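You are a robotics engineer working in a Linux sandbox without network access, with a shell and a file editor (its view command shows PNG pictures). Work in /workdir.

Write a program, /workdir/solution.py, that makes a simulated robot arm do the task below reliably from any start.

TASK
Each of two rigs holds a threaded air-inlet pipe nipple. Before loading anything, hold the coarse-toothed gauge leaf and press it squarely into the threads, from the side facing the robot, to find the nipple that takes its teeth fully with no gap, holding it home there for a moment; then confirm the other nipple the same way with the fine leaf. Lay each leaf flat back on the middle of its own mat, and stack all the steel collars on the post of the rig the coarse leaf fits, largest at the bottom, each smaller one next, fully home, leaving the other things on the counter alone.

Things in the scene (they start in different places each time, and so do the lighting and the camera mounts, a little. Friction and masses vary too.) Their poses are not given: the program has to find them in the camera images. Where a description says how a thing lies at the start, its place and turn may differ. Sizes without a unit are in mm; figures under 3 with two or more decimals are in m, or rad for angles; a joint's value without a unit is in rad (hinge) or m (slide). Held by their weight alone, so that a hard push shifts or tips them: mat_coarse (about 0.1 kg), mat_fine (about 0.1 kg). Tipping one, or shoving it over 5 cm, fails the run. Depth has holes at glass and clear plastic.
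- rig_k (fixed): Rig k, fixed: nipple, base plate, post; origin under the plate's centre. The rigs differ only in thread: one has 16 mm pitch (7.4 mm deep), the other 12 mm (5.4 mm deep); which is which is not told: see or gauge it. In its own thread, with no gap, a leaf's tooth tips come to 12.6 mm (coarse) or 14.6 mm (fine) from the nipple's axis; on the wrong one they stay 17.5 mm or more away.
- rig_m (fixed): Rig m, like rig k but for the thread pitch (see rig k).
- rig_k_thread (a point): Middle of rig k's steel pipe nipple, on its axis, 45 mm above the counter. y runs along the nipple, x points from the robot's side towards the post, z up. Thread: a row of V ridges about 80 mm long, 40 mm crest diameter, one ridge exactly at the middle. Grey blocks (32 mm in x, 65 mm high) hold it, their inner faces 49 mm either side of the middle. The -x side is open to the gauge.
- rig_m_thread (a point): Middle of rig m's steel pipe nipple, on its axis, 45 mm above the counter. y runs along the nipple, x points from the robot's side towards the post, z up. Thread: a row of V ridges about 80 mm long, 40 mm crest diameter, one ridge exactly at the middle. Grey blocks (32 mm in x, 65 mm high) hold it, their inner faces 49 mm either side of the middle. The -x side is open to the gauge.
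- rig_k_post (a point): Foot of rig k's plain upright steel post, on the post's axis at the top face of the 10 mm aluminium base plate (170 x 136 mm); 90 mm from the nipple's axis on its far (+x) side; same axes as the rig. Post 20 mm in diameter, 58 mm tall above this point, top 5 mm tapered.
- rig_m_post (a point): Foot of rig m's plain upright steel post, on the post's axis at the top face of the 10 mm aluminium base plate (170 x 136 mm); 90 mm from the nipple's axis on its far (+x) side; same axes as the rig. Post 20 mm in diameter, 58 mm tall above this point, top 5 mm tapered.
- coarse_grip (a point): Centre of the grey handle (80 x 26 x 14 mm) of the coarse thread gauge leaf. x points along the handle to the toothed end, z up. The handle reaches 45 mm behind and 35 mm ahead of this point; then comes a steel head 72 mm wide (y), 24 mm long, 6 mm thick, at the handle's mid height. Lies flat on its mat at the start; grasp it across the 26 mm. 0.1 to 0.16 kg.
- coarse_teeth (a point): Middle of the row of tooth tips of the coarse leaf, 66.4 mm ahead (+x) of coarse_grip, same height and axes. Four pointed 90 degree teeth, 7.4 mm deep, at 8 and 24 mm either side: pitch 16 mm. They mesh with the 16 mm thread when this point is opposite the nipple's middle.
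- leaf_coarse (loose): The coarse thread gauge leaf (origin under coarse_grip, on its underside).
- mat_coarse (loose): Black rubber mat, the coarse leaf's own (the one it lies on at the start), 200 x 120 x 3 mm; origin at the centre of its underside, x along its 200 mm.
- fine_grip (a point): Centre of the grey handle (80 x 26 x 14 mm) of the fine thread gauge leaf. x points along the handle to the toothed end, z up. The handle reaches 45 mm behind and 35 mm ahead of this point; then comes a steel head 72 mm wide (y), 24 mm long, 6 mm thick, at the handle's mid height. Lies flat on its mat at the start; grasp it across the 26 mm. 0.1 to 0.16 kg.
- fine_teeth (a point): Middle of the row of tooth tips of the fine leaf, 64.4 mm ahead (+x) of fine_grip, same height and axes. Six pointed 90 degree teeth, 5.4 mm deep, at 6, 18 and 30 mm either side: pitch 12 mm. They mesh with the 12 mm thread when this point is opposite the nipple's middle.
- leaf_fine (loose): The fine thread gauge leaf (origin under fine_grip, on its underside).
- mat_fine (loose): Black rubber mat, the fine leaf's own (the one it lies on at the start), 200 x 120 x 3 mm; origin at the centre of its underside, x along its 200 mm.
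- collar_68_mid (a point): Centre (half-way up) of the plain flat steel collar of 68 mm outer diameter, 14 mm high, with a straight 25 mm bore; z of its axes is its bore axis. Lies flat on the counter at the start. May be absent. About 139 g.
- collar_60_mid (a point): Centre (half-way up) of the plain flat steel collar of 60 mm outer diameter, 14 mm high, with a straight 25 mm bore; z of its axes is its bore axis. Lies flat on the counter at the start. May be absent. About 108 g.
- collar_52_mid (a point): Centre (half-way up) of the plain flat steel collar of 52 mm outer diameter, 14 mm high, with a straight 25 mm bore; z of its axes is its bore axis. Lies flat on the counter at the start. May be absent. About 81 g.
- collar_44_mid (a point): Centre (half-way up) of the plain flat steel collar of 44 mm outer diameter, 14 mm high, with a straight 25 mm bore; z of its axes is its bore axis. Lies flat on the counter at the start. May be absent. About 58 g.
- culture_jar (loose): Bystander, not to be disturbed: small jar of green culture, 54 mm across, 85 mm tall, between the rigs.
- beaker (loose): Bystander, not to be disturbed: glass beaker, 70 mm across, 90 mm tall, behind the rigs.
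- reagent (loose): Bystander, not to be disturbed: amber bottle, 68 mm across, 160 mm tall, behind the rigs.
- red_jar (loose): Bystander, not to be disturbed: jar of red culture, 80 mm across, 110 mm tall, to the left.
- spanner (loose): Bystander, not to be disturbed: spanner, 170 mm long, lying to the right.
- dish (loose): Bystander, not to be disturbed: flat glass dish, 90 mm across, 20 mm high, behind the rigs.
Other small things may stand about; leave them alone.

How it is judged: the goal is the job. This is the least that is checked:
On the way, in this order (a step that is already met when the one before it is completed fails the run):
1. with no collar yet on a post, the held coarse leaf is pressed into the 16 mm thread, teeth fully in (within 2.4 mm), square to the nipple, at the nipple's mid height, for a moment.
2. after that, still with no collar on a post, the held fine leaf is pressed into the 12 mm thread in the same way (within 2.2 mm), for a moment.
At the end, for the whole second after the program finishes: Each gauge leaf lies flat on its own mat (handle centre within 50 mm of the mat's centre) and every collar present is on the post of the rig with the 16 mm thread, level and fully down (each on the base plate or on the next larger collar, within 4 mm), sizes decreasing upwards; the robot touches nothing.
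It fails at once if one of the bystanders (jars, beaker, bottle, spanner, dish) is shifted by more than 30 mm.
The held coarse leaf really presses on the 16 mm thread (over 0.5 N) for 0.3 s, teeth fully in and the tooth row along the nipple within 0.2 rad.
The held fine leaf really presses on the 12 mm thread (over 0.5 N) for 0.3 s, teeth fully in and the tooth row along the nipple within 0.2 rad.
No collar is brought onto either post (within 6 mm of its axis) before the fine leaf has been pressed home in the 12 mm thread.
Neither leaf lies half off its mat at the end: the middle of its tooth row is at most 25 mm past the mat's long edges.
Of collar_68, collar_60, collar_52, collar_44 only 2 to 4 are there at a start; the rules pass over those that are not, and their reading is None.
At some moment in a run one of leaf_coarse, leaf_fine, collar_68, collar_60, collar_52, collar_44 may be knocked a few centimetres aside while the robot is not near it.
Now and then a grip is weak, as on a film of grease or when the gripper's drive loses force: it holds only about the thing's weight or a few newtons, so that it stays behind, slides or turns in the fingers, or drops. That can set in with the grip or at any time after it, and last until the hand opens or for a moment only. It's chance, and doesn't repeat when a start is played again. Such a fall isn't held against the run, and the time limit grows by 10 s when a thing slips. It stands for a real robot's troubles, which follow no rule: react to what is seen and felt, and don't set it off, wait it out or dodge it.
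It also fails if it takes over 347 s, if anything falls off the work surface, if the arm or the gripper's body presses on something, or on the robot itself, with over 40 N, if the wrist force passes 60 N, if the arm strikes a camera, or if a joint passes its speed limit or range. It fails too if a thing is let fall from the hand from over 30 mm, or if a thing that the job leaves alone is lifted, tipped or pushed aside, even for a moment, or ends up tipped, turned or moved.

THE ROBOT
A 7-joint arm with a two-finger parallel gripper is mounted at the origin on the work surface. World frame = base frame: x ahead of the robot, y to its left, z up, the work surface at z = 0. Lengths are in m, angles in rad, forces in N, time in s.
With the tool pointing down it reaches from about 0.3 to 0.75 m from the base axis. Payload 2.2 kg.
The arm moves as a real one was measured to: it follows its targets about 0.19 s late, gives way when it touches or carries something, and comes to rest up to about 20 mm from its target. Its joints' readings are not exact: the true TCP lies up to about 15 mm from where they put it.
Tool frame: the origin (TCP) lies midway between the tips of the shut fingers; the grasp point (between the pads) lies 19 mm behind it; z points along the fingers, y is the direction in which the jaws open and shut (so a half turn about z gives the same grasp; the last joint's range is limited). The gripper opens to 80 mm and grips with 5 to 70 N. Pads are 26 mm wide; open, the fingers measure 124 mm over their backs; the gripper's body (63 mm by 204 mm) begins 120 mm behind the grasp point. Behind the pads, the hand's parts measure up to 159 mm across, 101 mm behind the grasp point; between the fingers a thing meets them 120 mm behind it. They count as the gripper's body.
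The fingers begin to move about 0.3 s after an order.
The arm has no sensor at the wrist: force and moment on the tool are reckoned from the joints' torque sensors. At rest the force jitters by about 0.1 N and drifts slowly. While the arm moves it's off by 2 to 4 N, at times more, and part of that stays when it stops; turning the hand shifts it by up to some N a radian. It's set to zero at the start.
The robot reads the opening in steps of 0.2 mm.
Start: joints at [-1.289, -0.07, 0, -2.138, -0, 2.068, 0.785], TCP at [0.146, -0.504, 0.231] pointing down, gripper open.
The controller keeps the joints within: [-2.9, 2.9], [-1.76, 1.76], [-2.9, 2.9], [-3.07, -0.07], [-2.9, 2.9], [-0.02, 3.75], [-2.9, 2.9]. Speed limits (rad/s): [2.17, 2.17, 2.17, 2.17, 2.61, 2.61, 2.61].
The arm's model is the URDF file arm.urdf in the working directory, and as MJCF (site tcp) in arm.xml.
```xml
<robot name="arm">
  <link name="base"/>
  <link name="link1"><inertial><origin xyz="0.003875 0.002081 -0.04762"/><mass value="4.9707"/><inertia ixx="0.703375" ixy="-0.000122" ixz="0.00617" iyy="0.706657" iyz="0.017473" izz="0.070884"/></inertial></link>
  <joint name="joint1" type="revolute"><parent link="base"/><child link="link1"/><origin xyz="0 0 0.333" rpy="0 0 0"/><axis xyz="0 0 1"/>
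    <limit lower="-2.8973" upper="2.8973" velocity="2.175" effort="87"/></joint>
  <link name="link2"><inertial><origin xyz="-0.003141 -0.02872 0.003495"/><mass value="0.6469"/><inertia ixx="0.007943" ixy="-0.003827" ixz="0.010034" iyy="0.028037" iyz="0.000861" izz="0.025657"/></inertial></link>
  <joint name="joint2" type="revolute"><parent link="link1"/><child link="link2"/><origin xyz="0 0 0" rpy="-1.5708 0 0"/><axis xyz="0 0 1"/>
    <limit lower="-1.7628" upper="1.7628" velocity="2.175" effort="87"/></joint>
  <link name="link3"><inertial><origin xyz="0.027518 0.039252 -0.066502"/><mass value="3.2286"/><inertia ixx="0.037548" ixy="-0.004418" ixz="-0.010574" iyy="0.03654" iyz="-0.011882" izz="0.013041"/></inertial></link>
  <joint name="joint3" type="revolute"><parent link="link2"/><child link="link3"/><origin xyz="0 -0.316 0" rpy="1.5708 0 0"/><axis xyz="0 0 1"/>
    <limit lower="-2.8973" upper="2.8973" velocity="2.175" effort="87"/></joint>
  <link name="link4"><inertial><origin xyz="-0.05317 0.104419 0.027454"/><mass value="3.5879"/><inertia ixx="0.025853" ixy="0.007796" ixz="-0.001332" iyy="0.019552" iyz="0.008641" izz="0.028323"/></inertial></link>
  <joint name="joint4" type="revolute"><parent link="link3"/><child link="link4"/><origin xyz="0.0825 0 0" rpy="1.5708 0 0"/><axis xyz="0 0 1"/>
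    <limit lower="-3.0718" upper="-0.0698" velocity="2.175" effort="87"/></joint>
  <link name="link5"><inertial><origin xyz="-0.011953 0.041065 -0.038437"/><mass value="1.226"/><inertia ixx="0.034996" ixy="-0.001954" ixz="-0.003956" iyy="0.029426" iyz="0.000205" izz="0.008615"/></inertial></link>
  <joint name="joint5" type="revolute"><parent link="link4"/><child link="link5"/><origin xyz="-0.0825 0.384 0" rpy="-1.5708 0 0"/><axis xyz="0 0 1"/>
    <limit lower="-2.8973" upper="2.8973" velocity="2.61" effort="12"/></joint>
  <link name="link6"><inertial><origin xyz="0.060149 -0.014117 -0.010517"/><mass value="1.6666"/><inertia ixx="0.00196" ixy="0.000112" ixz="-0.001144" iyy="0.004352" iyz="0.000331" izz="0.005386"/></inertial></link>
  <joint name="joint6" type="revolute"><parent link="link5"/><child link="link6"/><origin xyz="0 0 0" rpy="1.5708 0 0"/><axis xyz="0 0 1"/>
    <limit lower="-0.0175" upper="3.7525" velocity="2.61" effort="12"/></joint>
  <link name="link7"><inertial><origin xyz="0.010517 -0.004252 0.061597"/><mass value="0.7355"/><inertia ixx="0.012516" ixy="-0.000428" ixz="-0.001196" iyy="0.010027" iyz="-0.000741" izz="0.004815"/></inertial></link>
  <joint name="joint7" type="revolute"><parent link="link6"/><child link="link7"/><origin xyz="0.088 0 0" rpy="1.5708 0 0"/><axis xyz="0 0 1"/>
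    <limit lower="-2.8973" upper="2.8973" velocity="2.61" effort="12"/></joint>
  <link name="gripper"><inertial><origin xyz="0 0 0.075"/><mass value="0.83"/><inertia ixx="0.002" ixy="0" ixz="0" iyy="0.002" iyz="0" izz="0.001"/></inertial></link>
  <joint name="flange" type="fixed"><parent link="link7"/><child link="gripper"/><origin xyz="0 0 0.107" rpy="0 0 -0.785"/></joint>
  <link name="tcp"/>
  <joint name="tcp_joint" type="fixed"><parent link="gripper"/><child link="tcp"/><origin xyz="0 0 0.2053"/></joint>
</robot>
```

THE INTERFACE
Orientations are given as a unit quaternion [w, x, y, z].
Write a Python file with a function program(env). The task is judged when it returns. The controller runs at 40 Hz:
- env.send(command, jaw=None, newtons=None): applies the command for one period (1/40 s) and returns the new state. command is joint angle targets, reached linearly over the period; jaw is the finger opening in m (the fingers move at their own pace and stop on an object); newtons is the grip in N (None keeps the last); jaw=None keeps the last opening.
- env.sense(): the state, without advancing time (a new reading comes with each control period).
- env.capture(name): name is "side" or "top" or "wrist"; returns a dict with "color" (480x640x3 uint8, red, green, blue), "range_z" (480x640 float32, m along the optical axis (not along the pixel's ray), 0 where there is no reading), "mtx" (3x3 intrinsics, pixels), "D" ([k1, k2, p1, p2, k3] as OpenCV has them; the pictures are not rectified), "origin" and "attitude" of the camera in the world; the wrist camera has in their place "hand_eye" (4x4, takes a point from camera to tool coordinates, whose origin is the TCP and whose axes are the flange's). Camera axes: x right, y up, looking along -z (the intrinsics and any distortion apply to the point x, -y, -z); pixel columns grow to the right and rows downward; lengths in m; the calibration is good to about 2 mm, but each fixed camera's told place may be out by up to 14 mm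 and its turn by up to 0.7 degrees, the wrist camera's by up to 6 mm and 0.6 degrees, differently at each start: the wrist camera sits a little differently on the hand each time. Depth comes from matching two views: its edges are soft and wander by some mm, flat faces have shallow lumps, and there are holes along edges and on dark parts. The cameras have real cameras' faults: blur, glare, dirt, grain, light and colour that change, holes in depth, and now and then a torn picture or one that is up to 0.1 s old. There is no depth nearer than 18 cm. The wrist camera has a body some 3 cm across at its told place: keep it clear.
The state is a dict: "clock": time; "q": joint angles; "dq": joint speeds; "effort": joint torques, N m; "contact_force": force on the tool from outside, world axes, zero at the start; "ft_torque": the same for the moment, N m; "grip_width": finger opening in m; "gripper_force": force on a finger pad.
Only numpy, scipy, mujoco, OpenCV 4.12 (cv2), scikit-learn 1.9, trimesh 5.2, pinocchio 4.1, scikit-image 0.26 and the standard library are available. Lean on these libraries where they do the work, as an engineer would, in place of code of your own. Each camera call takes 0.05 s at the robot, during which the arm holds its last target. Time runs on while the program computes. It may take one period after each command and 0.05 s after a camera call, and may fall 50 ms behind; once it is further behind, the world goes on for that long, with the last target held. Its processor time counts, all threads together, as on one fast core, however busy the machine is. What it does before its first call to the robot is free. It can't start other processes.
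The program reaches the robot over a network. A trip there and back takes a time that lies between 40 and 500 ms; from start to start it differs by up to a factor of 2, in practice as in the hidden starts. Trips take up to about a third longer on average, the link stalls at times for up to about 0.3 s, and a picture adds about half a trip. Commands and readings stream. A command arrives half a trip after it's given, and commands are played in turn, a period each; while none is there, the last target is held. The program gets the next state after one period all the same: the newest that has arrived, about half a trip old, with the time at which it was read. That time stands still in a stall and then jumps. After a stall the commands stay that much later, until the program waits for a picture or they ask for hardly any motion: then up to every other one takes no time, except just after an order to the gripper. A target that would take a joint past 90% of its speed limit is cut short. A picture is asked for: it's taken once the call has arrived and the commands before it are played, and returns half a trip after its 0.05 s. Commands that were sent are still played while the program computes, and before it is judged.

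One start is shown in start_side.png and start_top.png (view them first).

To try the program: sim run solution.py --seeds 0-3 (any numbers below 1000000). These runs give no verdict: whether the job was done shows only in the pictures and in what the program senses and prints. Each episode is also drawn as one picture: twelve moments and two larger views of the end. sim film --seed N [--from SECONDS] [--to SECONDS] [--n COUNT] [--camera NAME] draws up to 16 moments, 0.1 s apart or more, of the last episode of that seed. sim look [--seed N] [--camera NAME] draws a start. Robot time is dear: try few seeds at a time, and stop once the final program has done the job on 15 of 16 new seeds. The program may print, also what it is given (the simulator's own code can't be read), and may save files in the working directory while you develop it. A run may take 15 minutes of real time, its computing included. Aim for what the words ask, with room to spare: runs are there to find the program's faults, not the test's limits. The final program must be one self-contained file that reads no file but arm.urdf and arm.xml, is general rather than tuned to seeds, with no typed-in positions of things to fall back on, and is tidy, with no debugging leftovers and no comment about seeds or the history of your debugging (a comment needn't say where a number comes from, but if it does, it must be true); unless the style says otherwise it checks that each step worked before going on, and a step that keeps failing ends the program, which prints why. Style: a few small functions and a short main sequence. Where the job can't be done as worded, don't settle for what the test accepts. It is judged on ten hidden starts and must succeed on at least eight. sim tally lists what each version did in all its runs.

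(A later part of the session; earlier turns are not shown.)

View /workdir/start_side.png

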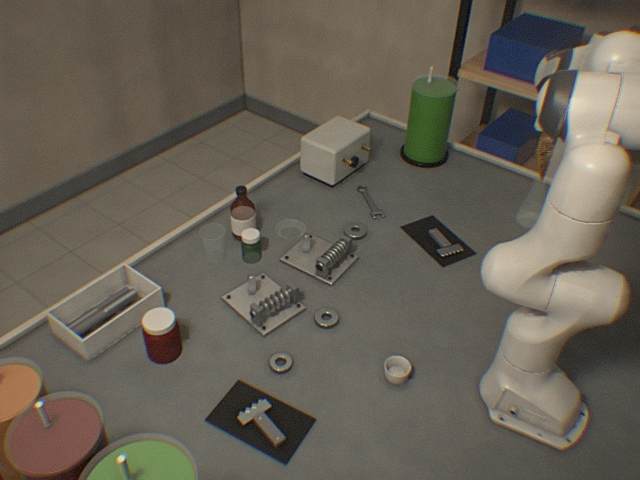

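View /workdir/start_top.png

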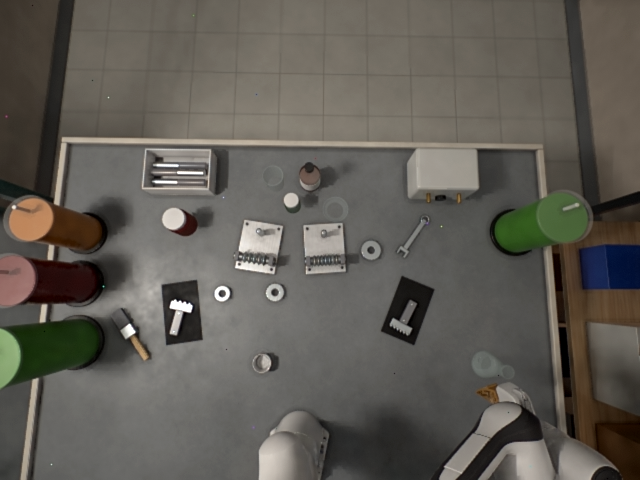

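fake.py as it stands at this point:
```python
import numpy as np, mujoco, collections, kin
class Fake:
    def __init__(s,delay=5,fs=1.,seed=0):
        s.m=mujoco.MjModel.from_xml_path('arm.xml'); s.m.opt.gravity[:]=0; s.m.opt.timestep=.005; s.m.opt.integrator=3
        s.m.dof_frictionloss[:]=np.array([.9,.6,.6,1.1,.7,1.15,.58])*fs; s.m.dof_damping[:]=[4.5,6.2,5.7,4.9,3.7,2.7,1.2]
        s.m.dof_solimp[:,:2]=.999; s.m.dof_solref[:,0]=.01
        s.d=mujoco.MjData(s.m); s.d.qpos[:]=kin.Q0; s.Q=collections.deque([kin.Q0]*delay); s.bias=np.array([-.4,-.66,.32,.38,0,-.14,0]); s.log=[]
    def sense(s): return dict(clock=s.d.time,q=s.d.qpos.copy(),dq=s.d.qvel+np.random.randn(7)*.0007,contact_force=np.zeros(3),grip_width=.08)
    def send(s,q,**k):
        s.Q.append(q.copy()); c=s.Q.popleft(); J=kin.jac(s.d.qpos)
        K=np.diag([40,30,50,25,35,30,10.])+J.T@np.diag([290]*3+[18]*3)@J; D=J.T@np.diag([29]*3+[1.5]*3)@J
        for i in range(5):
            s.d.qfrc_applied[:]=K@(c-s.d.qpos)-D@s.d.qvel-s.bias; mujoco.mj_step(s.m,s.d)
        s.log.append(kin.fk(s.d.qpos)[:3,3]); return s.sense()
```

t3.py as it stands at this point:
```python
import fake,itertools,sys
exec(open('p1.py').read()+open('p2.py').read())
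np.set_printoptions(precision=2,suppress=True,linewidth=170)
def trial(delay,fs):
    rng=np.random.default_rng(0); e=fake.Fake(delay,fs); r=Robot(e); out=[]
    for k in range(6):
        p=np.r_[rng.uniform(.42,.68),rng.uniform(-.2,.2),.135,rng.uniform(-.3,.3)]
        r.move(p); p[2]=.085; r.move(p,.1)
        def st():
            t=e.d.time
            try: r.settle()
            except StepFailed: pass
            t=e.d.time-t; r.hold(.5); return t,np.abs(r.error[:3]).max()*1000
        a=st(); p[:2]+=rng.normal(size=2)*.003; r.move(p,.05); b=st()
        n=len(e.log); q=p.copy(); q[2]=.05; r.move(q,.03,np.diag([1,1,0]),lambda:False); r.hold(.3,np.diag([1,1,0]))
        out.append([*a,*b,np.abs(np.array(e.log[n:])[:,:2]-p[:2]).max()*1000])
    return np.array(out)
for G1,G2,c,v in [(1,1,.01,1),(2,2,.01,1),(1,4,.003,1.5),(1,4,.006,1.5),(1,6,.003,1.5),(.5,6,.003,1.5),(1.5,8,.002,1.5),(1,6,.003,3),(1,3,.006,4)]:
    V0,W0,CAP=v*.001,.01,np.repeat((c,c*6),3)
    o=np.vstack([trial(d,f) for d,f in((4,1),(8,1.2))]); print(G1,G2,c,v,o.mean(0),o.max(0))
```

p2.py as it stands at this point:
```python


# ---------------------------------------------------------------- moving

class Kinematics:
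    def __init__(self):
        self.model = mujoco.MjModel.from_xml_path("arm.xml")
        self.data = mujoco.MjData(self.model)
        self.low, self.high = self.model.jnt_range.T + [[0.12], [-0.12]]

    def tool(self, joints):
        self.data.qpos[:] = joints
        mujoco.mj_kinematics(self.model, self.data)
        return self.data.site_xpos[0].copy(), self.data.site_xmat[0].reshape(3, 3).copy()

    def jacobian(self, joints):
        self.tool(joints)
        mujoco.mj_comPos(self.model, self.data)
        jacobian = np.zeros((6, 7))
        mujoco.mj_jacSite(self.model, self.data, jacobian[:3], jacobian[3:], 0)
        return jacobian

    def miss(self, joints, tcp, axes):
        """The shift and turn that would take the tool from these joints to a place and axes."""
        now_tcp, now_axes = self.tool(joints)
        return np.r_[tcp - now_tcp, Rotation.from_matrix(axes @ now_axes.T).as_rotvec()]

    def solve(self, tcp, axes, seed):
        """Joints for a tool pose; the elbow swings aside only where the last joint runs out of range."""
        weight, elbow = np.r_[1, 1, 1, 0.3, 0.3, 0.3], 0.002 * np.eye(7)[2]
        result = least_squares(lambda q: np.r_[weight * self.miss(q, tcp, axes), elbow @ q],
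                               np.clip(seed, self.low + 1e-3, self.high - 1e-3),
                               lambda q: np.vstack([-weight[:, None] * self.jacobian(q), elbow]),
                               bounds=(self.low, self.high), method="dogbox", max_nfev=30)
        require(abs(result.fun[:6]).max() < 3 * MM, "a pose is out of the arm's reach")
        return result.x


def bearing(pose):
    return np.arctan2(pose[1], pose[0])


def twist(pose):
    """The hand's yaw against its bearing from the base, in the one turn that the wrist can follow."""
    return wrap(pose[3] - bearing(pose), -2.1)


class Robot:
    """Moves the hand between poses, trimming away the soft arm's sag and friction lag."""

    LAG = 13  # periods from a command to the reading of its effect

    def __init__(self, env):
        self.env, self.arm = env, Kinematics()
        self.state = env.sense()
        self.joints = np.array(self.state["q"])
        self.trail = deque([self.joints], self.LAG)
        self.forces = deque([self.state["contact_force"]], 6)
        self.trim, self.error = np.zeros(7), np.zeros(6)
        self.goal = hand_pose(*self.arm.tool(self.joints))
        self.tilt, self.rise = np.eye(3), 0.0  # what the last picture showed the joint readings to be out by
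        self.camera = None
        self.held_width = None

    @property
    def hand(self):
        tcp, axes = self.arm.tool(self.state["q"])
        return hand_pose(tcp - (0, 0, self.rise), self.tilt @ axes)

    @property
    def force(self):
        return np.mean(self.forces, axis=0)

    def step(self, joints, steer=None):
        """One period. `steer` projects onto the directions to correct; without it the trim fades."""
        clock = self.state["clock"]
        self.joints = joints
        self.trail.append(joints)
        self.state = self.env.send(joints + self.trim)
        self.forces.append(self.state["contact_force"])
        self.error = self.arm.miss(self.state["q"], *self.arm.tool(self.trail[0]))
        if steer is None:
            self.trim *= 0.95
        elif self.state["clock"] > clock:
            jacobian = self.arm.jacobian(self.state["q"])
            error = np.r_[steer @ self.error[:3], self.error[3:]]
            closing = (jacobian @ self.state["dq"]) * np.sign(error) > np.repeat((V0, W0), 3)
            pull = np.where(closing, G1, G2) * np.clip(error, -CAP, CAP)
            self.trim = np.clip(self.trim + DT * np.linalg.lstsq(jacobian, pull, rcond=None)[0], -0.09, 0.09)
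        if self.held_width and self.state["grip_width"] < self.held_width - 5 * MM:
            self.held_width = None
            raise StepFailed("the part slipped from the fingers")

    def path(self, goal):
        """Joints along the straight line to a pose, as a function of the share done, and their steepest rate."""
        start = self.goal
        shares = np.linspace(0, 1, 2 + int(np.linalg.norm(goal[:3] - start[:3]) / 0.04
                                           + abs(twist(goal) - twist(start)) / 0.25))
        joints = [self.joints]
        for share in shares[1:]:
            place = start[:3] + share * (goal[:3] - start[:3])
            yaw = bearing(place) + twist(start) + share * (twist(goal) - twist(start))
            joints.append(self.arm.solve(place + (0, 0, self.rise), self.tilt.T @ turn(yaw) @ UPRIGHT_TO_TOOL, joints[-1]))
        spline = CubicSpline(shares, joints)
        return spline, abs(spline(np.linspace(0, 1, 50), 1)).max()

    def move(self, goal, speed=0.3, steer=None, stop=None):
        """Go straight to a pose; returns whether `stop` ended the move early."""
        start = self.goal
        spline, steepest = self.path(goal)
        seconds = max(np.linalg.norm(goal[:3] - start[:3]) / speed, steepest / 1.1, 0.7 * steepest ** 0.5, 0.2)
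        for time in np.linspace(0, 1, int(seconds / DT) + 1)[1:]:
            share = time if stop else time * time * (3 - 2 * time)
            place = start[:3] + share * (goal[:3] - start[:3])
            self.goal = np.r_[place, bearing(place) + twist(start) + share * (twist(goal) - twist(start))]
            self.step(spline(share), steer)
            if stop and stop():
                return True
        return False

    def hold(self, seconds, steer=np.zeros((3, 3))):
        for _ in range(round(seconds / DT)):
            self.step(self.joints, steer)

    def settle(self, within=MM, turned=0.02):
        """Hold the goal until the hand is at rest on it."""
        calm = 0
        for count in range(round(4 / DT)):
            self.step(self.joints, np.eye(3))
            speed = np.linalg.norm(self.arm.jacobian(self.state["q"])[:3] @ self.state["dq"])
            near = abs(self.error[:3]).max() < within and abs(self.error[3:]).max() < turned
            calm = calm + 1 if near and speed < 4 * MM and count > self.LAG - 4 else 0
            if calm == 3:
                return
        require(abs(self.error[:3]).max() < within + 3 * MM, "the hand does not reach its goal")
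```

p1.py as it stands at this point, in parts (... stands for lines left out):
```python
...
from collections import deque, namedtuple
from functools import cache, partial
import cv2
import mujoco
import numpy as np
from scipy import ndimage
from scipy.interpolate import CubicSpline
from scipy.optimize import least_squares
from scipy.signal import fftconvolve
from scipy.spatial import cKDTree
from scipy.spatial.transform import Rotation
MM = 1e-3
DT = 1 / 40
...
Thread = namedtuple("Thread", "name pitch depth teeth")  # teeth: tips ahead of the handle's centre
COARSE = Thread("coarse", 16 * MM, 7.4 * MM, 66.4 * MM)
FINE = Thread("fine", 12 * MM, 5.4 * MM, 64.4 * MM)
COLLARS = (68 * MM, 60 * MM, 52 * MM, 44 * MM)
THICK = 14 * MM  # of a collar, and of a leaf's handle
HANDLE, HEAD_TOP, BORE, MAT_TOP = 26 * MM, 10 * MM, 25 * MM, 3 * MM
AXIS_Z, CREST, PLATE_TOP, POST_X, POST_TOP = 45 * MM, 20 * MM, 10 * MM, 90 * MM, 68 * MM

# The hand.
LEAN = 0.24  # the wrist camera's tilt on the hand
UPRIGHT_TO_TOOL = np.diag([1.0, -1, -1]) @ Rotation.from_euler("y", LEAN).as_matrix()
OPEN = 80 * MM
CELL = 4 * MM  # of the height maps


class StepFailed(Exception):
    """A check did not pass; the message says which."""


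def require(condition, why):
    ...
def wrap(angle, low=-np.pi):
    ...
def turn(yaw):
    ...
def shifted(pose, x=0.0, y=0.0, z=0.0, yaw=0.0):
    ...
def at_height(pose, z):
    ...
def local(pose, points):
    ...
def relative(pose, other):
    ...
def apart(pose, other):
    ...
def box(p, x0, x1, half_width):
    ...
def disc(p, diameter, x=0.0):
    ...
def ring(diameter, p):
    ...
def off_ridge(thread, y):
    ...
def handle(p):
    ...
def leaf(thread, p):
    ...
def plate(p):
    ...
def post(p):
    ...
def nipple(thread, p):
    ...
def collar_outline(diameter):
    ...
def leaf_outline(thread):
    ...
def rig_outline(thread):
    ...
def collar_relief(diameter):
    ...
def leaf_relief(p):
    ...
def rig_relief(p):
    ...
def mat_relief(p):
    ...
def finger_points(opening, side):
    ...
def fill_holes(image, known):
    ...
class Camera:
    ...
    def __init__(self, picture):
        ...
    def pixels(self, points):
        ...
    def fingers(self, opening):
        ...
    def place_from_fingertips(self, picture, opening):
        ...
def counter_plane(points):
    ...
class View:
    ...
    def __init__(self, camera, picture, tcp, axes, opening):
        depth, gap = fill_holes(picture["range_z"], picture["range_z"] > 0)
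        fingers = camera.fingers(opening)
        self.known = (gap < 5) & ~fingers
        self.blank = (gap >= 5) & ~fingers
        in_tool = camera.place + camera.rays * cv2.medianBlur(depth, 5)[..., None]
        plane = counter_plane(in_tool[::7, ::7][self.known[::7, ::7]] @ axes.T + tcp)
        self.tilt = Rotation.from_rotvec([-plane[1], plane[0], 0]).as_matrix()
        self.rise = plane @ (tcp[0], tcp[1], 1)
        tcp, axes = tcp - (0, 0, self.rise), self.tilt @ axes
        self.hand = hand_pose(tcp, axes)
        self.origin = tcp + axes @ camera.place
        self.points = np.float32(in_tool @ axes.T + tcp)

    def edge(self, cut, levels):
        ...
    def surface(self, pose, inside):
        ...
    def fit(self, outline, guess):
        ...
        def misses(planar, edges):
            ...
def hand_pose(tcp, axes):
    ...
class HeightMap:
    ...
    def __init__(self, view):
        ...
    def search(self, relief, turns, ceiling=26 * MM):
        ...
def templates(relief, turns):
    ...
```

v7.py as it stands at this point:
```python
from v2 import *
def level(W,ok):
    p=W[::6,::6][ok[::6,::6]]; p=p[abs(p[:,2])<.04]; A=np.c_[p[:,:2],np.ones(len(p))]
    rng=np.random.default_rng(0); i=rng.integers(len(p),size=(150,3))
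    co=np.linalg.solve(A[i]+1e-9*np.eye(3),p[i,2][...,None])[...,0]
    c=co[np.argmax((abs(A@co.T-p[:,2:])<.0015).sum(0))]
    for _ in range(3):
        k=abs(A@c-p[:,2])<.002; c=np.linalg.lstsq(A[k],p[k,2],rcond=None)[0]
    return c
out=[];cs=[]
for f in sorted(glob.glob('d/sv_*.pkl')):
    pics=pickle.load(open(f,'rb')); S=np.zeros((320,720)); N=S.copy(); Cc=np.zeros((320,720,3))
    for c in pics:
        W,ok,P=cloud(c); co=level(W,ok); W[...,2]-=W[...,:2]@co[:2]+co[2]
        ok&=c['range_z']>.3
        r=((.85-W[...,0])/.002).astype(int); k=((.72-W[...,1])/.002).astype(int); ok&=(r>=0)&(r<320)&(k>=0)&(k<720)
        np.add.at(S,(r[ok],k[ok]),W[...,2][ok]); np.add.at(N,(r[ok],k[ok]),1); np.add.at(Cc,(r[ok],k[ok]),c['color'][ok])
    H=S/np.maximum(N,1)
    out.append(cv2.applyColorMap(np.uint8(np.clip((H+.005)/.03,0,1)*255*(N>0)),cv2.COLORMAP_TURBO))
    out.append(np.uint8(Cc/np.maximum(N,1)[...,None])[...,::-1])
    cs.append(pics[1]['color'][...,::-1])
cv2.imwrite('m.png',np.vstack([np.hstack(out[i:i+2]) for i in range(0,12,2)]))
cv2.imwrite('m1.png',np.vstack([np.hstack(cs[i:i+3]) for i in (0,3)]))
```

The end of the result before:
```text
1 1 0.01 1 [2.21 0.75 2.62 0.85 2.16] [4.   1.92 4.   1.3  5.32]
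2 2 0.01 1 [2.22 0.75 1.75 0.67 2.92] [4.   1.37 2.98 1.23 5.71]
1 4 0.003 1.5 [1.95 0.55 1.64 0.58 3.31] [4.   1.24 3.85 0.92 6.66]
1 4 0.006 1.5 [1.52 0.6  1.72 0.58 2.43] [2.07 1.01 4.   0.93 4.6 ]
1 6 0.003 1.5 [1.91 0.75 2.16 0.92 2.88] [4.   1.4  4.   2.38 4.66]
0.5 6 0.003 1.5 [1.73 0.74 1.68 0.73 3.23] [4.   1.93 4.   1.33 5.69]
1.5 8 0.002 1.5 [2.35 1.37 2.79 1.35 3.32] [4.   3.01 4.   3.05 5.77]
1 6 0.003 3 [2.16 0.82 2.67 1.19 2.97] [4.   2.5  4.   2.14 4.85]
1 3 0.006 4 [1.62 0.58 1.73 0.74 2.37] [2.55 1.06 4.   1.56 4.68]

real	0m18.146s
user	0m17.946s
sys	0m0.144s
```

```bash
cd /workdir; python - <<'E'
s=open('t3.py').read()
s=s.replace("exec(open('p1.py').read()+open('p2.py').read())","""src=open('p2.py').read().replace("self.env.send(joints + self.trim)","self.env.send(joints + self.trim+extra(self,joints,steer))")
F=np.array([.9,.6,.6,1.1,.7,1.1,.6])
def extra(r,q,steer):
    r.k=getattr(r,'k',0)+1; r.sg=getattr(r,'sg',np.zeros(7))
    J=r.arm.jacobian(q); K=np.diag([40,30,50,25,35,28,10.])+J.T@np.diag([300]*3+[18]*3)@J
    v=(q-r.trail[-2])/DT; r.sg=np.where(abs(v)>.003,r.sg+.4*(np.sign(v)-r.sg),r.sg)
    o=FF*np.linalg.solve(K,F*r.sg)
    if steer is None: return o
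    return o+DI*np.linalg.solve(K,F*[1,1,1,-1,1,1,1])*np.sin(r.k*np.pi/3)+P*np.linalg.lstsq(J,np.r_[steer@r.error[:3],r.error[3:]])[0]
exec(open('p1.py').read()+src)""")
s=s[:s.index('for G1')]+'''for G1,G2,FF,DI,P in [(1,4,0,0,0),(1,4,.8,0,0),(1,3,.8,0,.4),(1,4,0,0,.4),(1.5,4,0,0,.7),(1.5,3,0,1,0),(1.5,1.5,0,1.5,0),(1.5,3,0,1,.4),(2,2,0,1.5,.4)]:
    V0,W0,CAP=.002,.01,np.repeat((.006,.036),3)
    o=np.vstack([trial(d,f) for d,f in((4,1),(8,1.2),(6,.9))]); print(G1,G2,FF,DI,P,o.mean(0),o.max(0))
'''
open('t4.py','w').write(s)
E
export OMP_NUM_THREADS=1 OPENBLAS_NUM_THREADS=1; time python t4.py
```

```text
Traceback (most recent call last):
  File "/workdir/t4.py", line 3, in <module>
    F=np.array([.9,.6,.6,1.1,.7,1.1,.6])
      ^^
NameError: name 'np' is not defined

real	0m0.669s
user	0m0.528s
sys	0m0.116s
```

```bash
cd /workdir; sed -i '1s/.*/import fake,numpy as np/' t4.py; export OMP_NUM_THREADS=1 OPENBLAS_NUM_THREADS=1; time python t4.py
```

```text
1 4 0 0 0 [1.52 0.6  1.54 0.64 2.57] [2.33 0.88 4.   1.07 5.09]
1 4 0.8 0 0 [1.78 0.87 1.5  0.9  4.26] [4.   1.6  4.   2.9  6.53]
1 3 0.8 0 0.4 [1.62 0.81 1.08 0.79 3.56] [3.15 1.44 3.07 2.44 6.41]
1 4 0 0 0.4 [1.62 0.55 1.13 0.58 2.85] [3.1  1.   2.17 0.96 5.41]
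1.5 4 0 0 0.7 [1.78 0.76 1.06 0.67 2.34] [3.95 1.3  2.8  1.24 4.43]
1.5 3 0 1 0 [2.67 1.03 1.9  0.83 2.4 ] [4.   1.48 4.   1.45 4.55]
1.5 1.5 0 1.5 0 [4.   0.49 3.98 0.35 2.1 ] [4.   0.86 4.   0.73 2.86]
1.5 3 0 1 0.4 [1.91 0.82 1.37 0.78 2.22] [3.38 1.84 3.18 1.05 3.48]
2 2 0 1.5 0.4 [3.67 0.48 3.9  0.21 1.79] [4.   1.3  4.   0.53 2.38]

real	0m36.084s
user	0m35.967s
sys	0m0.097s
```

```bash
cd /workdir; python - <<'E'
s=open('p2.py').read()
s=s.replace("np.repeat((V0, W0), 3)","np.repeat((2 * MM, 0.01), 3)")
s=s.replace("            pull = np.where(closing, G1, G2) * np.clip(error, -CAP, CAP)\n","            limit = np.repeat((6 * MM, 0.036), 3)\n            pull = np.where(closing, 1.0, 4.0) * np.clip(error, -limit, limit)  # harder while friction holds\n")
s=s.replace('''        self.held_width = None

    @property
    def hand''','''        self.jaw, self.held_width, self.picked_at = OPEN, None, None

    @property
    def hand''')
s=s.replace("self.env.send(joints + self.trim)","self.env.send(joints + self.trim, jaw=self.jaw, newtons=GRIP)")
s=s.replace('''        if self.held_width and self.state["grip_width"] < self.held_width - 5 * MM:
            self.held_width = None
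''','''            require(np.linalg.norm(self.force) < 32, "the hand ran into something")
        if self.held_width and self.state["grip_width"] < self.held_width - 4 * MM:
            self.jaw, self.held_width = min(self.held_width + 12 * MM, OPEN), None
''')
s=s.replace('''    def step(self, joints''','''    @property
    def velocity(self):
        return self.arm.jacobian(self.state["q"])[:3] @ self.state["dq"]

    def step(self, joints''')
s=s.replace('''            speed = np.linalg.norm(self.arm.jacobian(self.state["q"])[:3] @ self.state["dq"])
''','').replace("speed < 4 * MM and","np.linalg.norm(self.velocity) < 4 * MM and")
s=s.replace('''    def hold(self, seconds, steer=np.zeros((3, 3))):
        for _ in range(round(seconds / DT)):
            self.step(self.joints, steer)
''','''    def travel(self, goal):
        """Go up, across and down to a pose."""
        if self.goal[2] < CARRY - 5 * MM:
            self.move(at_height(self.goal, CARRY), 0.2)
        self.move(at_height(goal, max(goal[2], CARRY)))
        if goal[2] < CARRY:
            self.move(goal, 0.1, LEVEL)

    def push(self, direction, distance, steer, newtons=7.0, speed=0.02):
        """Advance until something resists; returns whether it did."""
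        free = self.force

        def resisted():
            return (free - self.force) @ direction > newtons and self.velocity @ direction < speed / 3

        return self.move(self.goal + np.r_[direction * distance, 0], speed, steer, resisted)

    def hold(self, seconds):
        """Keep the present target and trim."""
        trim = self.trim
        for _ in range(round(seconds / DT)):
            self.step(self.joints)
            self.trim = trim
''').replace("self.trim *= 0.95","self.trim = 0.95 * self.trim")
s+='''
    def set_jaw(self, opening):
        """Move the fingers and wait for them to stop; returns the opening they stop at."""
        self.jaw, self.held_width = min(opening, OPEN), None
        self.hold(0.6)
        for _ in range(20):
            before = self.state["grip_width"], self.state["clock"]
            self.hold(0.125)
            if abs(self.state["grip_width"] - before[0]) < 0.3 * MM and self.state["clock"] > before[1] + 0.05:
                break
        return self.state["grip_width"]

    def snapshot(self):
        """A wrist picture taken at rest, with the tool's place and axes and the fingers' opening."""
        for _ in range(40):
            if np.array_equal(self.trail[0], self.joints) and np.linalg.norm(self.velocity) < 4 * MM:
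                break
            self.hold(2 * DT)
        picture = self.env.capture("wrist")
        self.state = self.env.sense()
        return picture, *self.arm.tool(self.state["q"]), self.state["grip_width"]

    def look(self):
        view = View(self.camera, *self.snapshot())
        self.tilt, self.rise = view.tilt, view.rise
        return view
'''
open('p2.py','w').write(s)
s=open('p1.py').read()
s=s.replace('''CELL = 4 * MM''','''GRIP = 50.0
CARRY = 135 * MM  # clears the rigs and the jars
DOWN = np.array([0.0, 0, -1])
LEVEL, FREE = np.diag([1.0, 1, 0]), np.zeros((3, 3))  # steer sideways only, or not at all
TRIES = 4
CELL = 4 * MM''')
s=s.replace("        self.blank = (gap >= 5) & ~fingers\n","")
open('p1.py','w').write(s)
E
cat > p3.py <<'E'


# ---------------------------------------------------------------- finding things

Part = namedtuple("Part", "name width relief turns outline face top")  # face: a flat top, `top` above the underside
LEAF_TURNS, RIG_TURNS, MAT_TURNS = (tuple(np.arange(*span)) for span in ((0, 6.28, 0.175), (-0.6, 0.61, 0.1), (0, 3.14, 0.13)))


def leaf_part(thread):
    return Part(f"{thread.name} leaf", HANDLE, leaf_relief, LEAF_TURNS, leaf_outline(thread),
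                partial(box, x0=35 * MM, x1=59 * MM, half_width=36 * MM), HEAD_TOP)


def collar_part(diameter):
    return Part(f"{diameter / MM:.0f} mm collar", diameter, collar_relief(diameter), (0.0,), collar_outline(diameter),
                partial(ring, diameter), THICK)


def measure(view, part, guess, leeway=14 * MM):
    """A part's pose near a guess, and the slope of its top face."""
    pose, slope = guess, 0.0
    for _ in range(2):
        face = view.surface(pose, lambda p: (part.face(p) < -3 * MM) & (abs(p[:, 2] - part.top) < leeway))
        if len(face) > 30:
            basis = np.c_[face[:, :2] - face[:, :2].mean(axis=0), np.ones(len(face))]
            plane = least_squares(lambda c: basis @ c - face[:, 2], (0, 0, np.median(face[:, 2])), lambda c: basis,
                                  loss="cauchy", f_scale=MM, x_scale="jac").x
            pose, slope = shifted(pose, z=plane[2] - part.top), np.hypot(*plane[:2])
        pose, agreement = view.fit(part.outline, pose)
    require(agreement > 60 * MM, f"the {part.name} is not where it should be")
    return (pose if len(part.turns) > 1 else np.r_[pose[:3], guess[3]]), slope


def measure_rig(view, thread, guess):
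    pose, agreement = view.fit(rig_outline(thread), guess)
    require(agreement > 100 * MM, "the rig is not seen clearly")
    return pose


def distinct(found, spacing):
    """The best-scoring of each cluster of (score, pose, ...) entries, best first."""
    kept = []
    for entry in sorted(found, key=lambda entry: -entry[0]):
        if all(apart(entry[1], other[1]) > spacing for other in kept):
            kept.append(entry)
    return kept


class Survey:
    """Pictures taken in a sweep over the arm's reach, and searches in them."""

    def __init__(self, robot):
        robot.jaw = OPEN
        shots = []
        for angle in np.linspace(1, -1, 6) * np.copysign(1, bearing(robot.goal)):
            robot.travel(np.array([0.51 * np.cos(angle), 0.51 * np.sin(angle), 0.4, angle]))
            shots.append(robot.snapshot())
        if robot.camera is None:
            camera = Camera(shots[0][0])
            place = np.nanmedian([camera.place_from_fingertips(shot[0], shot[3]) for shot in shots], axis=0)
            require(np.linalg.norm(place - camera.place) < 14 * MM, "the fingertips are not seen where they should be")
            camera.place, robot.camera = place, camera
        self.views = [View(robot.camera, *shot) for shot in shots]
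        self.maps = [HeightMap(view) for view in self.views]

    def search(self, relief, turns, least, **options):
        return [(score, pose, view) for view, heights in zip(self.views, self.maps)
                for score, pose in heights.search(relief, turns, **options)
                if score > least and 0.28 < np.linalg.norm(pose[:2]) < 0.8]

    def pair(self, name, relief, turns):
        found = distinct(self.search(relief, turns, 0.65), 80 * MM)
        require(len(found) >= 2, f"two {name} are not found")
        return [pose for _, pose, _ in found[:2]]

    def mats(self, leaves):
        found = distinct(self.search(mat_relief, MAT_TURNS, 0.5, ceiling=MAT_TOP), 80 * MM)
        mats = [next((pose for _, pose, _ in found if apart(pose, leaf) < 0.1), None) for leaf in leaves]
        require(all(mat is not None for mat in mats), "a leaf's mat is not found")
        return [np.r_[mat[:2], MAT_TOP, wrap(mat[3] - bearing(mat), -np.pi / 2) % np.pi + bearing(mat)] for mat in mats]

    def collars(self):
        """Poses of the collars that lie loose, by diameter."""
        found = [(*entry, size) for size in COLLARS for entry in self.search(collar_relief(size), (0.0,), 0.7)]
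        collars = {}
        for _, pose, view, _ in distinct(found, 35 * MM):
            top, bore = (np.median(view.surface(pose, lambda p: distance(p) < -3 * MM)[:, 2])
                         for distance in (partial(ring, COLLARS[-1]), partial(disc, diameter=BORE)))
            if abs(top - bore - THICK) < 5 * MM and bore < PLATE_TOP + 6 * MM:
                fits = [view.fit(collar_outline(size), at_height(pose, top - THICK)) for size in COLLARS]
                best = np.argmax([agreement / (size + BORE) for (_, agreement), size in zip(fits, COLLARS)])
                collars.setdefault(COLLARS[best], fits[best][0])
        return collars


def overview(robot, pose, relief, turns, height=0.2):
    """Look down on a thing last seen at a pose; returns the view and where the thing is now."""
    robot.travel(shifted(np.r_[pose[:2], height, bearing(pose)], x=-55 * MM))
    view = robot.look()
    found = distinct([entry for entry in HeightMap(view).search(relief, turns) if apart(entry[1], pose) < 0.08], 0)
    require(found and found[0][0] > 0.65, "a thing is no longer where it was seen")
    return view, at_height(found[0][1], pose[2])


def tell_apart(robot, name, poses, relief, turns, outline):
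    """Which of two things is coarse and which fine, from a close look at each: {thread: (index, pose)}."""
    told = {}
    for index in sorted((0, 1), key=lambda index: apart(poses[index], robot.goal)):
        view, pose = overview(robot, poses[index], relief, turns, CARRY)
        fits = {thread: view.fit(outline(thread), pose) for thread in (COARSE, FINE)}
        thread = max(fits, key=lambda thread: fits[thread][1])
        told[thread] = index, fits[thread][0]
    require(len(told) == 2, f"the two {name} look alike")
    return told


class Scene:
    """Where the rigs, mats and leaves are, by thread, and the loose collars, by diameter."""

    def __init__(self, robot):
        survey = Survey(robot)
        leaves = [at_height(pose, MAT_TOP) for pose in survey.pair("leaves", leaf_relief, LEAF_TURNS)]
        mats, rigs = survey.mats(leaves), survey.pair("rigs", rig_relief, RIG_TURNS)
        self.collars = survey.collars()
        self.rigs = {thread: pose for thread, (_, pose) in
                     tell_apart(robot, "rigs", rigs, rig_relief, RIG_TURNS, rig_outline).items()}
        told = tell_apart(robot, "leaves", leaves, leaf_relief, LEAF_TURNS, leaf_outline)
        self.leaves = {thread: pose for thread, (_, pose) in told.items()}
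        self.mats = {thread: mats[index] for thread, (index, _) in told.items()}

    def refresh(self, robot):
        """Find the loose things again; of the leaves, at most one has moved far."""
        survey = Survey(robot)
        self.collars = survey.collars()
        found = survey.pair("leaves", leaf_relief, LEAF_TURNS)
        order = min((found, found[::-1]), key=lambda pair: min(map(apart, pair, self.leaves.values())))
        self.leaves = {thread: at_height(pose, MAT_TOP) for thread, pose in zip(self.leaves, order)}


# ---------------------------------------------------------------- handling

def clearance(obstacles, hand, opening):
    """The fingers' distance from a tree of obstacle points, up to 20 mm."""
    points = np.vstack([finger_points(opening, side) for side in (-1, 1)]) @ (turn(hand[3]) @ UPRIGHT_TO_TOOL).T
    return min(obstacles.query(points + hand[:3], distance_upper_bound=20 * MM)[0].min(), 20 * MM)


def obstacles_around(view, pose, radius):
    """Columns of points under everything that stands higher than the pose, beyond a radius from it."""
    heights = HeightMap(view)
    distance = np.linalg.norm(heights.xy - pose[:2], axis=-1)
    around = (distance > radius) & (distance < 0.15) & (heights.gap < 2)
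    return cKDTree(np.vstack([np.c_[heights.xy[tall], np.full(tall.sum(), z)] for z in pose[2] + np.arange(4, 130, 5) * MM
                              for tall in [around & (heights.heights > z)]]))


def choose_grasp(view, part, pose):
    """The hand's pose in the part's axes: a leaf with the camera over its teeth, a collar where there is most room."""
    if len(part.turns) > 1:
        return np.array([8 * MM, 0, 5 * MM, 0])
    obstacles = obstacles_around(view, pose, part.width / 2 + 5 * MM)
    yaws = bearing(pose) - pose[3] + np.arange(-1.6, 2.5, 0.2)
    return max((np.array([0, 0, 5 * MM, yaw]) for yaw in yaws),
               key=lambda grasp: clearance(obstacles, shifted(pose, *grasp), min(part.width + 16 * MM, OPEN))
               - 2 * MM * abs(pose[3] + grasp[3] - bearing(pose)))


def in_hand(view, part, expected):
    """The held part's pose in the hand's axes; it must still sit about as expected."""
    pose, slope = measure(view, part, shifted(view.hand, *expected))
    held = relative(view.hand, pose)
    require(slope < 0.13 and abs(held[2] - expected[2]) < 4 * MM and apart(held, expected) < 7 * MM,
            f"the {part.name} has shifted in the fingers")
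    return held


def holding(held, pose):
    """The hand's pose that brings a held part to a pose."""
    return shifted(pose, *relative(held, np.zeros(4)))


def pick_up(robot, part, last_seen):
    """Grasp a part and lift it a little; returns its pose in the hand's axes."""
    robot.jaw = OPEN
    view, pose = overview(robot, last_seen, part.relief, part.turns)
    pose, _ = measure(view, part, pose)
    grasp = choose_grasp(view, part, pose)
    robot.jaw = min(part.width + 18 * MM, OPEN)
    robot.travel(shifted(shifted(pose, *grasp), z=35 * MM))
    pose, slope = measure(robot.look(), part, pose)
    robot.move(shifted(shifted(pose, *grasp), z=20 * MM), 0.05, LEVEL)
    robot.settle(2 * MM, 0.03)
    robot.move(shifted(pose, *grasp), 0.03, LEVEL)
    robot.settle(1.5 * MM, 0.03)
    held = relative(robot.hand, pose) * (1, 0, 1, 0) - (0, 0, 0, grasp[3])  # the jaws centre and square it
    robot.picked_at = robot.goal
    width = robot.set_jaw(part.width - 10 * MM)
    robot.held_width = width
    require(abs(width - part.width) < 3.5 * MM, f"the fingers did not close on the {part.name}")
    robot.move(shifted(robot.goal, z=25 * MM), 0.06, LEVEL)
    return in_hand(robot.look(), part, held)


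def let_go(robot):
    """Take the pressure off a part that has been set down, open the fingers and rise."""
    robot.move(at_height(robot.goal, robot.hand[2] - MM), 0.04, FREE)
    robot.set_jaw(robot.state["grip_width"] + 12 * MM)
    robot.move(shifted(robot.goal, z=20 * MM), 0.06, LEVEL)
    robot.move(at_height(robot.goal, CARRY), 0.15, LEVEL)


def set_down(robot, hand):
    """Lower the held part until it rests, the hand being expected at a pose then, and let go."""
    robot.travel(shifted(hand, z=18 * MM))
    robot.hold(0.3)
    require(robot.push(DOWN, 45 * MM, LEVEL, 6.0), "the part meets nothing to rest on")
    let_go(robot)


def lay_on_mat(robot, scene, thread, held):
    part, mat = leaf_part(thread), scene.mats[thread]
    set_down(robot, holding(held, shifted(mat, x=-5 * MM)))
    scene.leaves[thread], slope = measure(robot.look(), part, shifted(mat, x=-5 * MM))
    require(slope < 0.1 and on_mat(scene, thread), f"the {part.name} does not lie flat on the middle of its mat")


def on_mat(scene, thread):
    """Whether a leaf's handle is near its mat's centre and its teeth are over the mat."""
    pose, mat = scene.leaves[thread], scene.mats[thread]
    return apart(pose, mat) < 30 * MM and abs(local(mat, shifted(pose, x=thread.teeth)[:3])[1]) < 55 * MM


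def press_home(robot, thread, rig, held):
    """Press the held leaf into a rig's thread and check that it is fully in; returns its pose in the hand."""
    part = leaf_part(thread)

    def home(back):
        return shifted(rig, x=thread.depth - CREST - thread.teeth - back, z=AXIS_Z - THICK / 2)

    robot.travel(shifted(holding(held, home(30 * MM)), z=20 * MM))
    try:
        for back in (18 * MM, thread.depth + 4 * MM):
            view = robot.look()
            rig, held = measure_rig(view, thread, rig), in_hand(view, part, held)
            robot.move(holding(held, home(back)), 0.04, np.eye(3))
            robot.settle(MM, 0.015)
        ahead, free = turn(rig[3])[:, 0], robot.force
        robot.push(ahead, 40 * MM, np.eye(3) - np.outer(ahead, ahead), 8.0, 0.015)
        robot.hold(1.0)
        view = robot.look()
        pressure = (free - robot.force) @ ahead
        rig, pose = measure_rig(view, thread, rig), measure(view, part, shifted(view.hand, *held))[0]
        off = relative(shifted(home(0), x=thread.teeth), shifted(pose, x=thread.teeth))
        print(f"{part.name}: {pressure:.1f} N, teeth {np.round(off[:3] / MM, 1)} mm and {off[3]:.3f} rad from home")
        require(pressure > 3 and off[0] > -1.6 * MM and abs(off[1]) < 2.5 * MM and abs(off[2]) < 3.5 * MM
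                and abs(off[3]) < 0.08, f"the {part.name} does not sit home in the thread")
        return relative(view.hand, pose)
    finally:
        robot.move(shifted(np.r_[robot.hand[:2], robot.goal[2:]], x=-25 * MM), 0.06)


def thread_onto_post(robot, part, rig, held, seat):
    """Slide the held collar down the post until it rests at the height `seat`, and let go."""
    held = held * (1, 1, 1, 0)
    robot.travel(holding(held, shifted(rig, x=POST_X, z=POST_TOP + 22 * MM)))
    for above in (10 * MM, 4 * MM):
        view = robot.look()
        rig, held = measure_rig(view, COARSE, rig), in_hand(view, part, held)
        robot.move(holding(held, shifted(rig, x=POST_X, z=POST_TOP + above)), 0.03, np.eye(3))
        robot.settle(MM if above < 5 * MM else 2 * MM)
    robot.push(DOWN, 18 * MM, LEVEL)
    robot.push(DOWN, POST_TOP - seat + 10 * MM, FREE)
    robot.hold(0.3)
    require(abs(robot.hand[2] + held[2] - seat) < 5 * MM, f"the {part.name} stops short on the post")
    let_go(robot)


def check_stack(robot, rig, sizes):
    """Check that the post's top collar is the last of these, as high as they should stand."""
    part, expected = collar_part(sizes[-1]), shifted(rig, x=POST_X, z=PLATE_TOP + THICK * (len(sizes) - 1))
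    robot.jaw = OPEN
    robot.travel(at_height(shifted(expected, x=-30 * MM), CARRY))
    pose, slope = measure(robot.look(), part, expected, 6 * MM)
    require(abs(pose[2] - expected[2]) < 3 * MM and apart(pose, expected) < 8 * MM and slope < 0.1,
            f"the {part.name} is not fully down on the post")


# ---------------------------------------------------------------- the job

def gauge(robot, scene, thread, done):
    """Press a leaf home unless that is done already, and lay it on its mat."""
    held = pick_up(robot, leaf_part(thread), scene.leaves[thread])
    if thread not in done:
        held = press_home(robot, thread, scene.rigs[thread], held)
        done.add(thread)
    lay_on_mat(robot, scene, thread, held)


def stack(robot, scene, sizes):
    """Put the last of these collars on the others. After a slip it may be there already."""
    part, rig = collar_part(sizes[-1]), scene.rigs[COARSE]
    if sizes[-1] in scene.collars:
        held = pick_up(robot, part, scene.collars[sizes[-1]])
        thread_onto_post(robot, part, rig, held, PLATE_TOP + THICK * (len(sizes) - 1))
    check_stack(robot, rig, sizes)


def empty_hand(robot):
    """Put anything still held back where it was picked up, and lift the hand clear."""
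    robot.trim = np.zeros(7)
    try:
        if robot.held_width:
            set_down(robot, robot.picked_at)
    except StepFailed as why:
        print(f"putting the part back: {why}")
        require(not robot.held_width, "the held part cannot be put down")
    robot.hold(0.8)
    robot.move(at_height(robot.goal, max(robot.goal[2], CARRY)), 0.12)


def persist(robot, scene, name, step):
    """Run a step; when it fails, empty the hand, look round again and try anew."""
    for attempt in range(TRIES):
        try:
            if attempt and scene:
                scene.refresh(robot)
            return step()
        except StepFailed as why:
            print(f"{name}, try {attempt + 1}: {why}")
            empty_hand(robot)
    raise StepFailed(f"{name} failed {TRIES} times")


def program(env):
    robot, gauged = Robot(env), set()
    try:
        robot.move(at_height(robot.goal, 0.36))
        scene = persist(robot, None, "finding the parts", lambda: Scene(robot))
        for thread in (COARSE, FINE):
            persist(robot, scene, f"gauging the {thread.name} thread", lambda: gauge(robot, scene, thread, gauged))
        persist(robot, None, "finding the collars", lambda: scene.refresh(robot))
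        sizes = sorted(scene.collars, reverse=True)
        for count in range(1, len(sizes) + 1):
            persist(robot, scene, f"stacking collar {count}", lambda: stack(robot, scene, sizes[:count]))
        persist(robot, None, "the last look round", lambda: scene.refresh(robot))
        for thread in (COARSE, FINE):
            if not on_mat(scene, thread):
                persist(robot, scene, f"laying back the {thread.name} leaf", lambda: gauge(robot, scene, thread, gauged))
        require(not scene.collars, "a collar still lies on the counter")
        print(f"done: both threads gauged, {len(sizes)} collars stacked")
    except StepFailed as why:
        print(f"stopped: {why}")
E
python - <<'E'
s=open('/workdir/p3.py').read()
s=s.replace("wrap(mat[3] - bearing(mat), -np.pi / 2) % np.pi + bearing(mat)","(mat[3] - bearing(mat) + np.pi / 2) % np.pi - np.pi / 2 + bearing(mat)")
open('/workdir/solution.py','w').write(open('/workdir/p1.py').read()+open('/workdir/p2.py').read()+s)
E
cat > dbg_tail.py <<'E'


# ======== debug
import pickle, time, os
np.set_printoptions(precision=1, suppress=True, linewidth=200)
_R = []; _L = []; _TAG = str(int(time.time() * 10) % 10**7); _N = [0]
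def _f(x):
    if isinstance(x, np.ndarray) and x.shape == (4,): return f"[{x[0]*1e3:.1f} {x[1]*1e3:.1f} {x[2]*1e3:.1f} {x[3]:.3f}]"
    if isinstance(x, (tuple, list)): return "(" + " ".join(map(_f, x)) + ")"
    if isinstance(x, dict): return "{" + " ".join(f"{getattr(k,'name',k)}:{_f(v)}" for k, v in x.items()) + "}"
    if isinstance(x, (float, np.floating)): return f"{x:.3f}"
    if isinstance(x, (View, Survey)): return "view"
    return str(x)
def _log(*a): _L.append(f"{_R[0].state['clock']:6.1f} " + " ".join(map(_f, a)))
def _wrap(o, n, extra=None):
    g = o[n] if isinstance(o, dict) else getattr(o, n)
    def w(*a, **k):
        t = _R[0].state['clock']
        try: r = g(*a, **k)
        except StepFailed as e: _log(n, 'FAIL', e, _R[0].hand); raise
        _log(n, r, f"dt={_R[0].state['clock']-t:.1f}", *(extra(*a) if extra else ())); return r
    if isinstance(o, dict): o[n] = w
    else: setattr(o, n, w)
_i = Robot.__init__
def _init(s, env): _i(s, env); _R.append(s)
Robot.__init__ = _init
_s = Robot.snapshot
def _snap(s):
    r = _s(s); p = dict(r[0]); p['color'] = p['color'][::2, ::2].copy(); p['range_z'] = np.uint16(p['range_z'] * 2e4)
    os.makedirs(f'd/{_TAG}', exist_ok=True)
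    pickle.dump((p, *r[1:], s.camera and s.camera.place), open(f'd/{_TAG}/{_N[0]}.pkl', 'wb')); _log('pic', _N[0]); _N[0] += 1; return r
Robot.snapshot = _snap
_e = lambda r, *a: (r.hand, str(r.error[:3] * 1e3), str(r.error[3:] * 1e3), 'F', str(r.force), r.state['grip_width'], round(r.state['gripper_force'], 1))
for n in ('settle', 'push', 'set_jaw'): _wrap(Robot, n, _e)
_wrap(View, 'fit')
for n in ('measure', 'in_hand', 'choose_grasp', 'tell_apart', 'pick_up', 'press_home', 'thread_onto_post', 'lay_on_mat', 'check_stack', 'empty_hand'): _wrap(globals(), n)
for n in ('pair', 'mats', 'collars'): _wrap(Survey, n)
_d = distinct
def distinct(f, s):
    r = _d(f, s); _log('distinct', [e[:2] for e in r[:6]]); return r
_p = program
def program(env):
    print('TAG', _TAG)
    try: _p(env)
    finally: open(f'd/{_TAG}/log', 'w').write("\n".join(_L))
E
cat > run.sh <<'E'
cd /workdir; cat solution.py dbg_tail.py > dbg.py; sim run dbg.py --seeds $1
E
cat > t5.py <<'E'
from solution import *
import solution as S,kin,pickle,glob,time
np.set_printoptions(precision=3,suppress=True,linewidth=200)
for f in sorted(glob.glob('d/sv_*.pkl')):
    pics=pickle.load(open(f,'rb')); cam=Camera(pics[0]); cam.place=np.median([cam.place_from_fingertips(c,c['state']['grip_width']) for c in pics],0)
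    t=time.process_time(); s=Survey.__new__(Survey)
    s.views=[View(cam,c,(T:=kin.fk(c['state']['q']))[:3,3],T[:3,:3],c['state']['grip_width']) for c in pics]; s.maps=[HeightMap(v) for v in s.views]
    T=[time.process_time()-t]
    for r,tn in((rig_relief,RIG_TURNS),(leaf_relief,LEAF_TURNS)):
        print([round(float(e[0]),2) for e in distinct(s.search(r,tn,.5),.08)]); T.append(time.process_time()-t)
    L=s.pair('',leaf_relief,LEAF_TURNS); t=time.process_time(); print(s.mats(L)); T.append(time.process_time()-t); t=time.process_time()
    print([round(float(e[0]),2) for e in distinct([e for d in COLLARS for e in s.search(collar_relief(d),(0.,),.5)],.035)])
    print(s.collars(),np.array(T),time.process_time()-t)
E
export OMP_NUM_THREADS=1 OPENBLAS_NUM_THREADS=1; python t5.py
```

```text
[0.85, 0.83, 0.75, 0.63, 0.53, 0.52]
[0.92, 0.86, 0.61, 0.61, 0.6, 0.57, 0.56, 0.53, 0.51, 0.51]
[array([0.519, 0.442, 0.003, 0.13 ]), array([ 0.455, -0.379,  0.003,  0.26 ])]
[0.9, 0.88, 0.86, 0.83, 0.66]
{0.06: array([  0.393,   0.289,  -0.   , -71.089]), 0.068: array([  0.412,  -0.137,  -0.   , 303.594]), 0.052000000000000005: array([  0.527,   0.105,   0.   , 176.443]), 0.044: array([   0.495,   -0.166,   -0.001, 1907.01 ])} [0.371 0.702 1.339 0.543] 0.584650924
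[0.86, 0.79, 0.73, 0.61, 0.53, 0.53]
[0.93, 0.88, 0.64, 0.62, 0.6, 0.58, 0.53]
[array([ 0.435,  0.281,  0.003, -0.412]), array([ 0.48 , -0.33 ,  0.003,  0.13 ])]
[0.9, 0.89, 0.76, 0.53, 0.52]
{0.052000000000000005: array([  0.508,   0.113,   0.   , 174.786]), 0.068: array([  0.434,  -0.005,  -0.   , 268.539]), 0.044: array([   0.452,   -0.108,   -0.   , -392.321])} [0.259 0.59  1.121 0.55 ] 0.4625439299999998
[0.85, 0.79, 0.73, 0.71, 0.53, 0.53]
[0.89, 0.88, 0.65, 0.61, 0.6, 0.6, 0.59, 0.54, 0.52]
[array([ 0.354, -0.455,  0.003, -0.022]), array([0.38 , 0.245, 0.003, 0.52 ])]
[0.89, 0.84, 0.52, 0.51]
{0.068: array([   0.507,   -0.311,   -0.   , -751.233]), 0.044: array([ 0.529,  0.303, -0.001, 48.42 ])} [0.281 0.616 1.165 0.546] 0.3595249530000011
[0.84, 0.81, 0.75, 0.66, 0.53, 0.51, 0.5]
[0.92, 0.87, 0.61, 0.6, 0.59, 0.57, 0.57, 0.54, 0.52, 0.52, 0.51, 0.5]
[array([0.568, 0.314, 0.003, 0.13 ]), array([ 0.353, -0.433,  0.003, -0.282])]
[0.93, 0.8, 0.58]
{0.06: array([   0.465,   -0.266,    0.   , -600.702]), 0.044: array([ 0.451,  0.022, -0.001, 56.446])} [0.284 0.64  1.256 0.635] 0.363916978999999
[0.83, 0.82, 0.73, 0.66, 0.59, 0.57, 0.54, 0.54, 0.53]
[0.84, 0.83, 0.64, 0.6, 0.6, 0.56, 0.52, 0.51]
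[array([0.466, 0.486, 0.003, 0.39 ]), array([ 0.436, -0.39 ,  0.003, -0.412])]
[0.9, 0.88, 0.59]
{0.044: array([   0.539,   -0.303,   -0.   , -266.326]), 0.06: array([ 0.512,  0.201, -0.   , 26.928])} [0.299 0.667 1.208 0.621] 0.3683603770000001
[0.85, 0.82, 0.73, 0.55, 0.54, 0.53]
[0.91, 0.86, 0.6, 0.6, 0.59, 0.54, 0.53, 0.53, 0.51, 0.51, 0.51]
[array([ 0.491, -0.39 ,  0.003, -0.152]), array([0.388, 0.329, 0.003, 0.   ])]
[0.9, 0.83, 0.65]
{0.06: array([  0.416,  -0.184,  -0.   , 216.587]), 0.068: array([   0.448,    0.108,    0.   , -581.89 ])} [0.316 0.676 1.205 0.588] 0.39236666900000117
```

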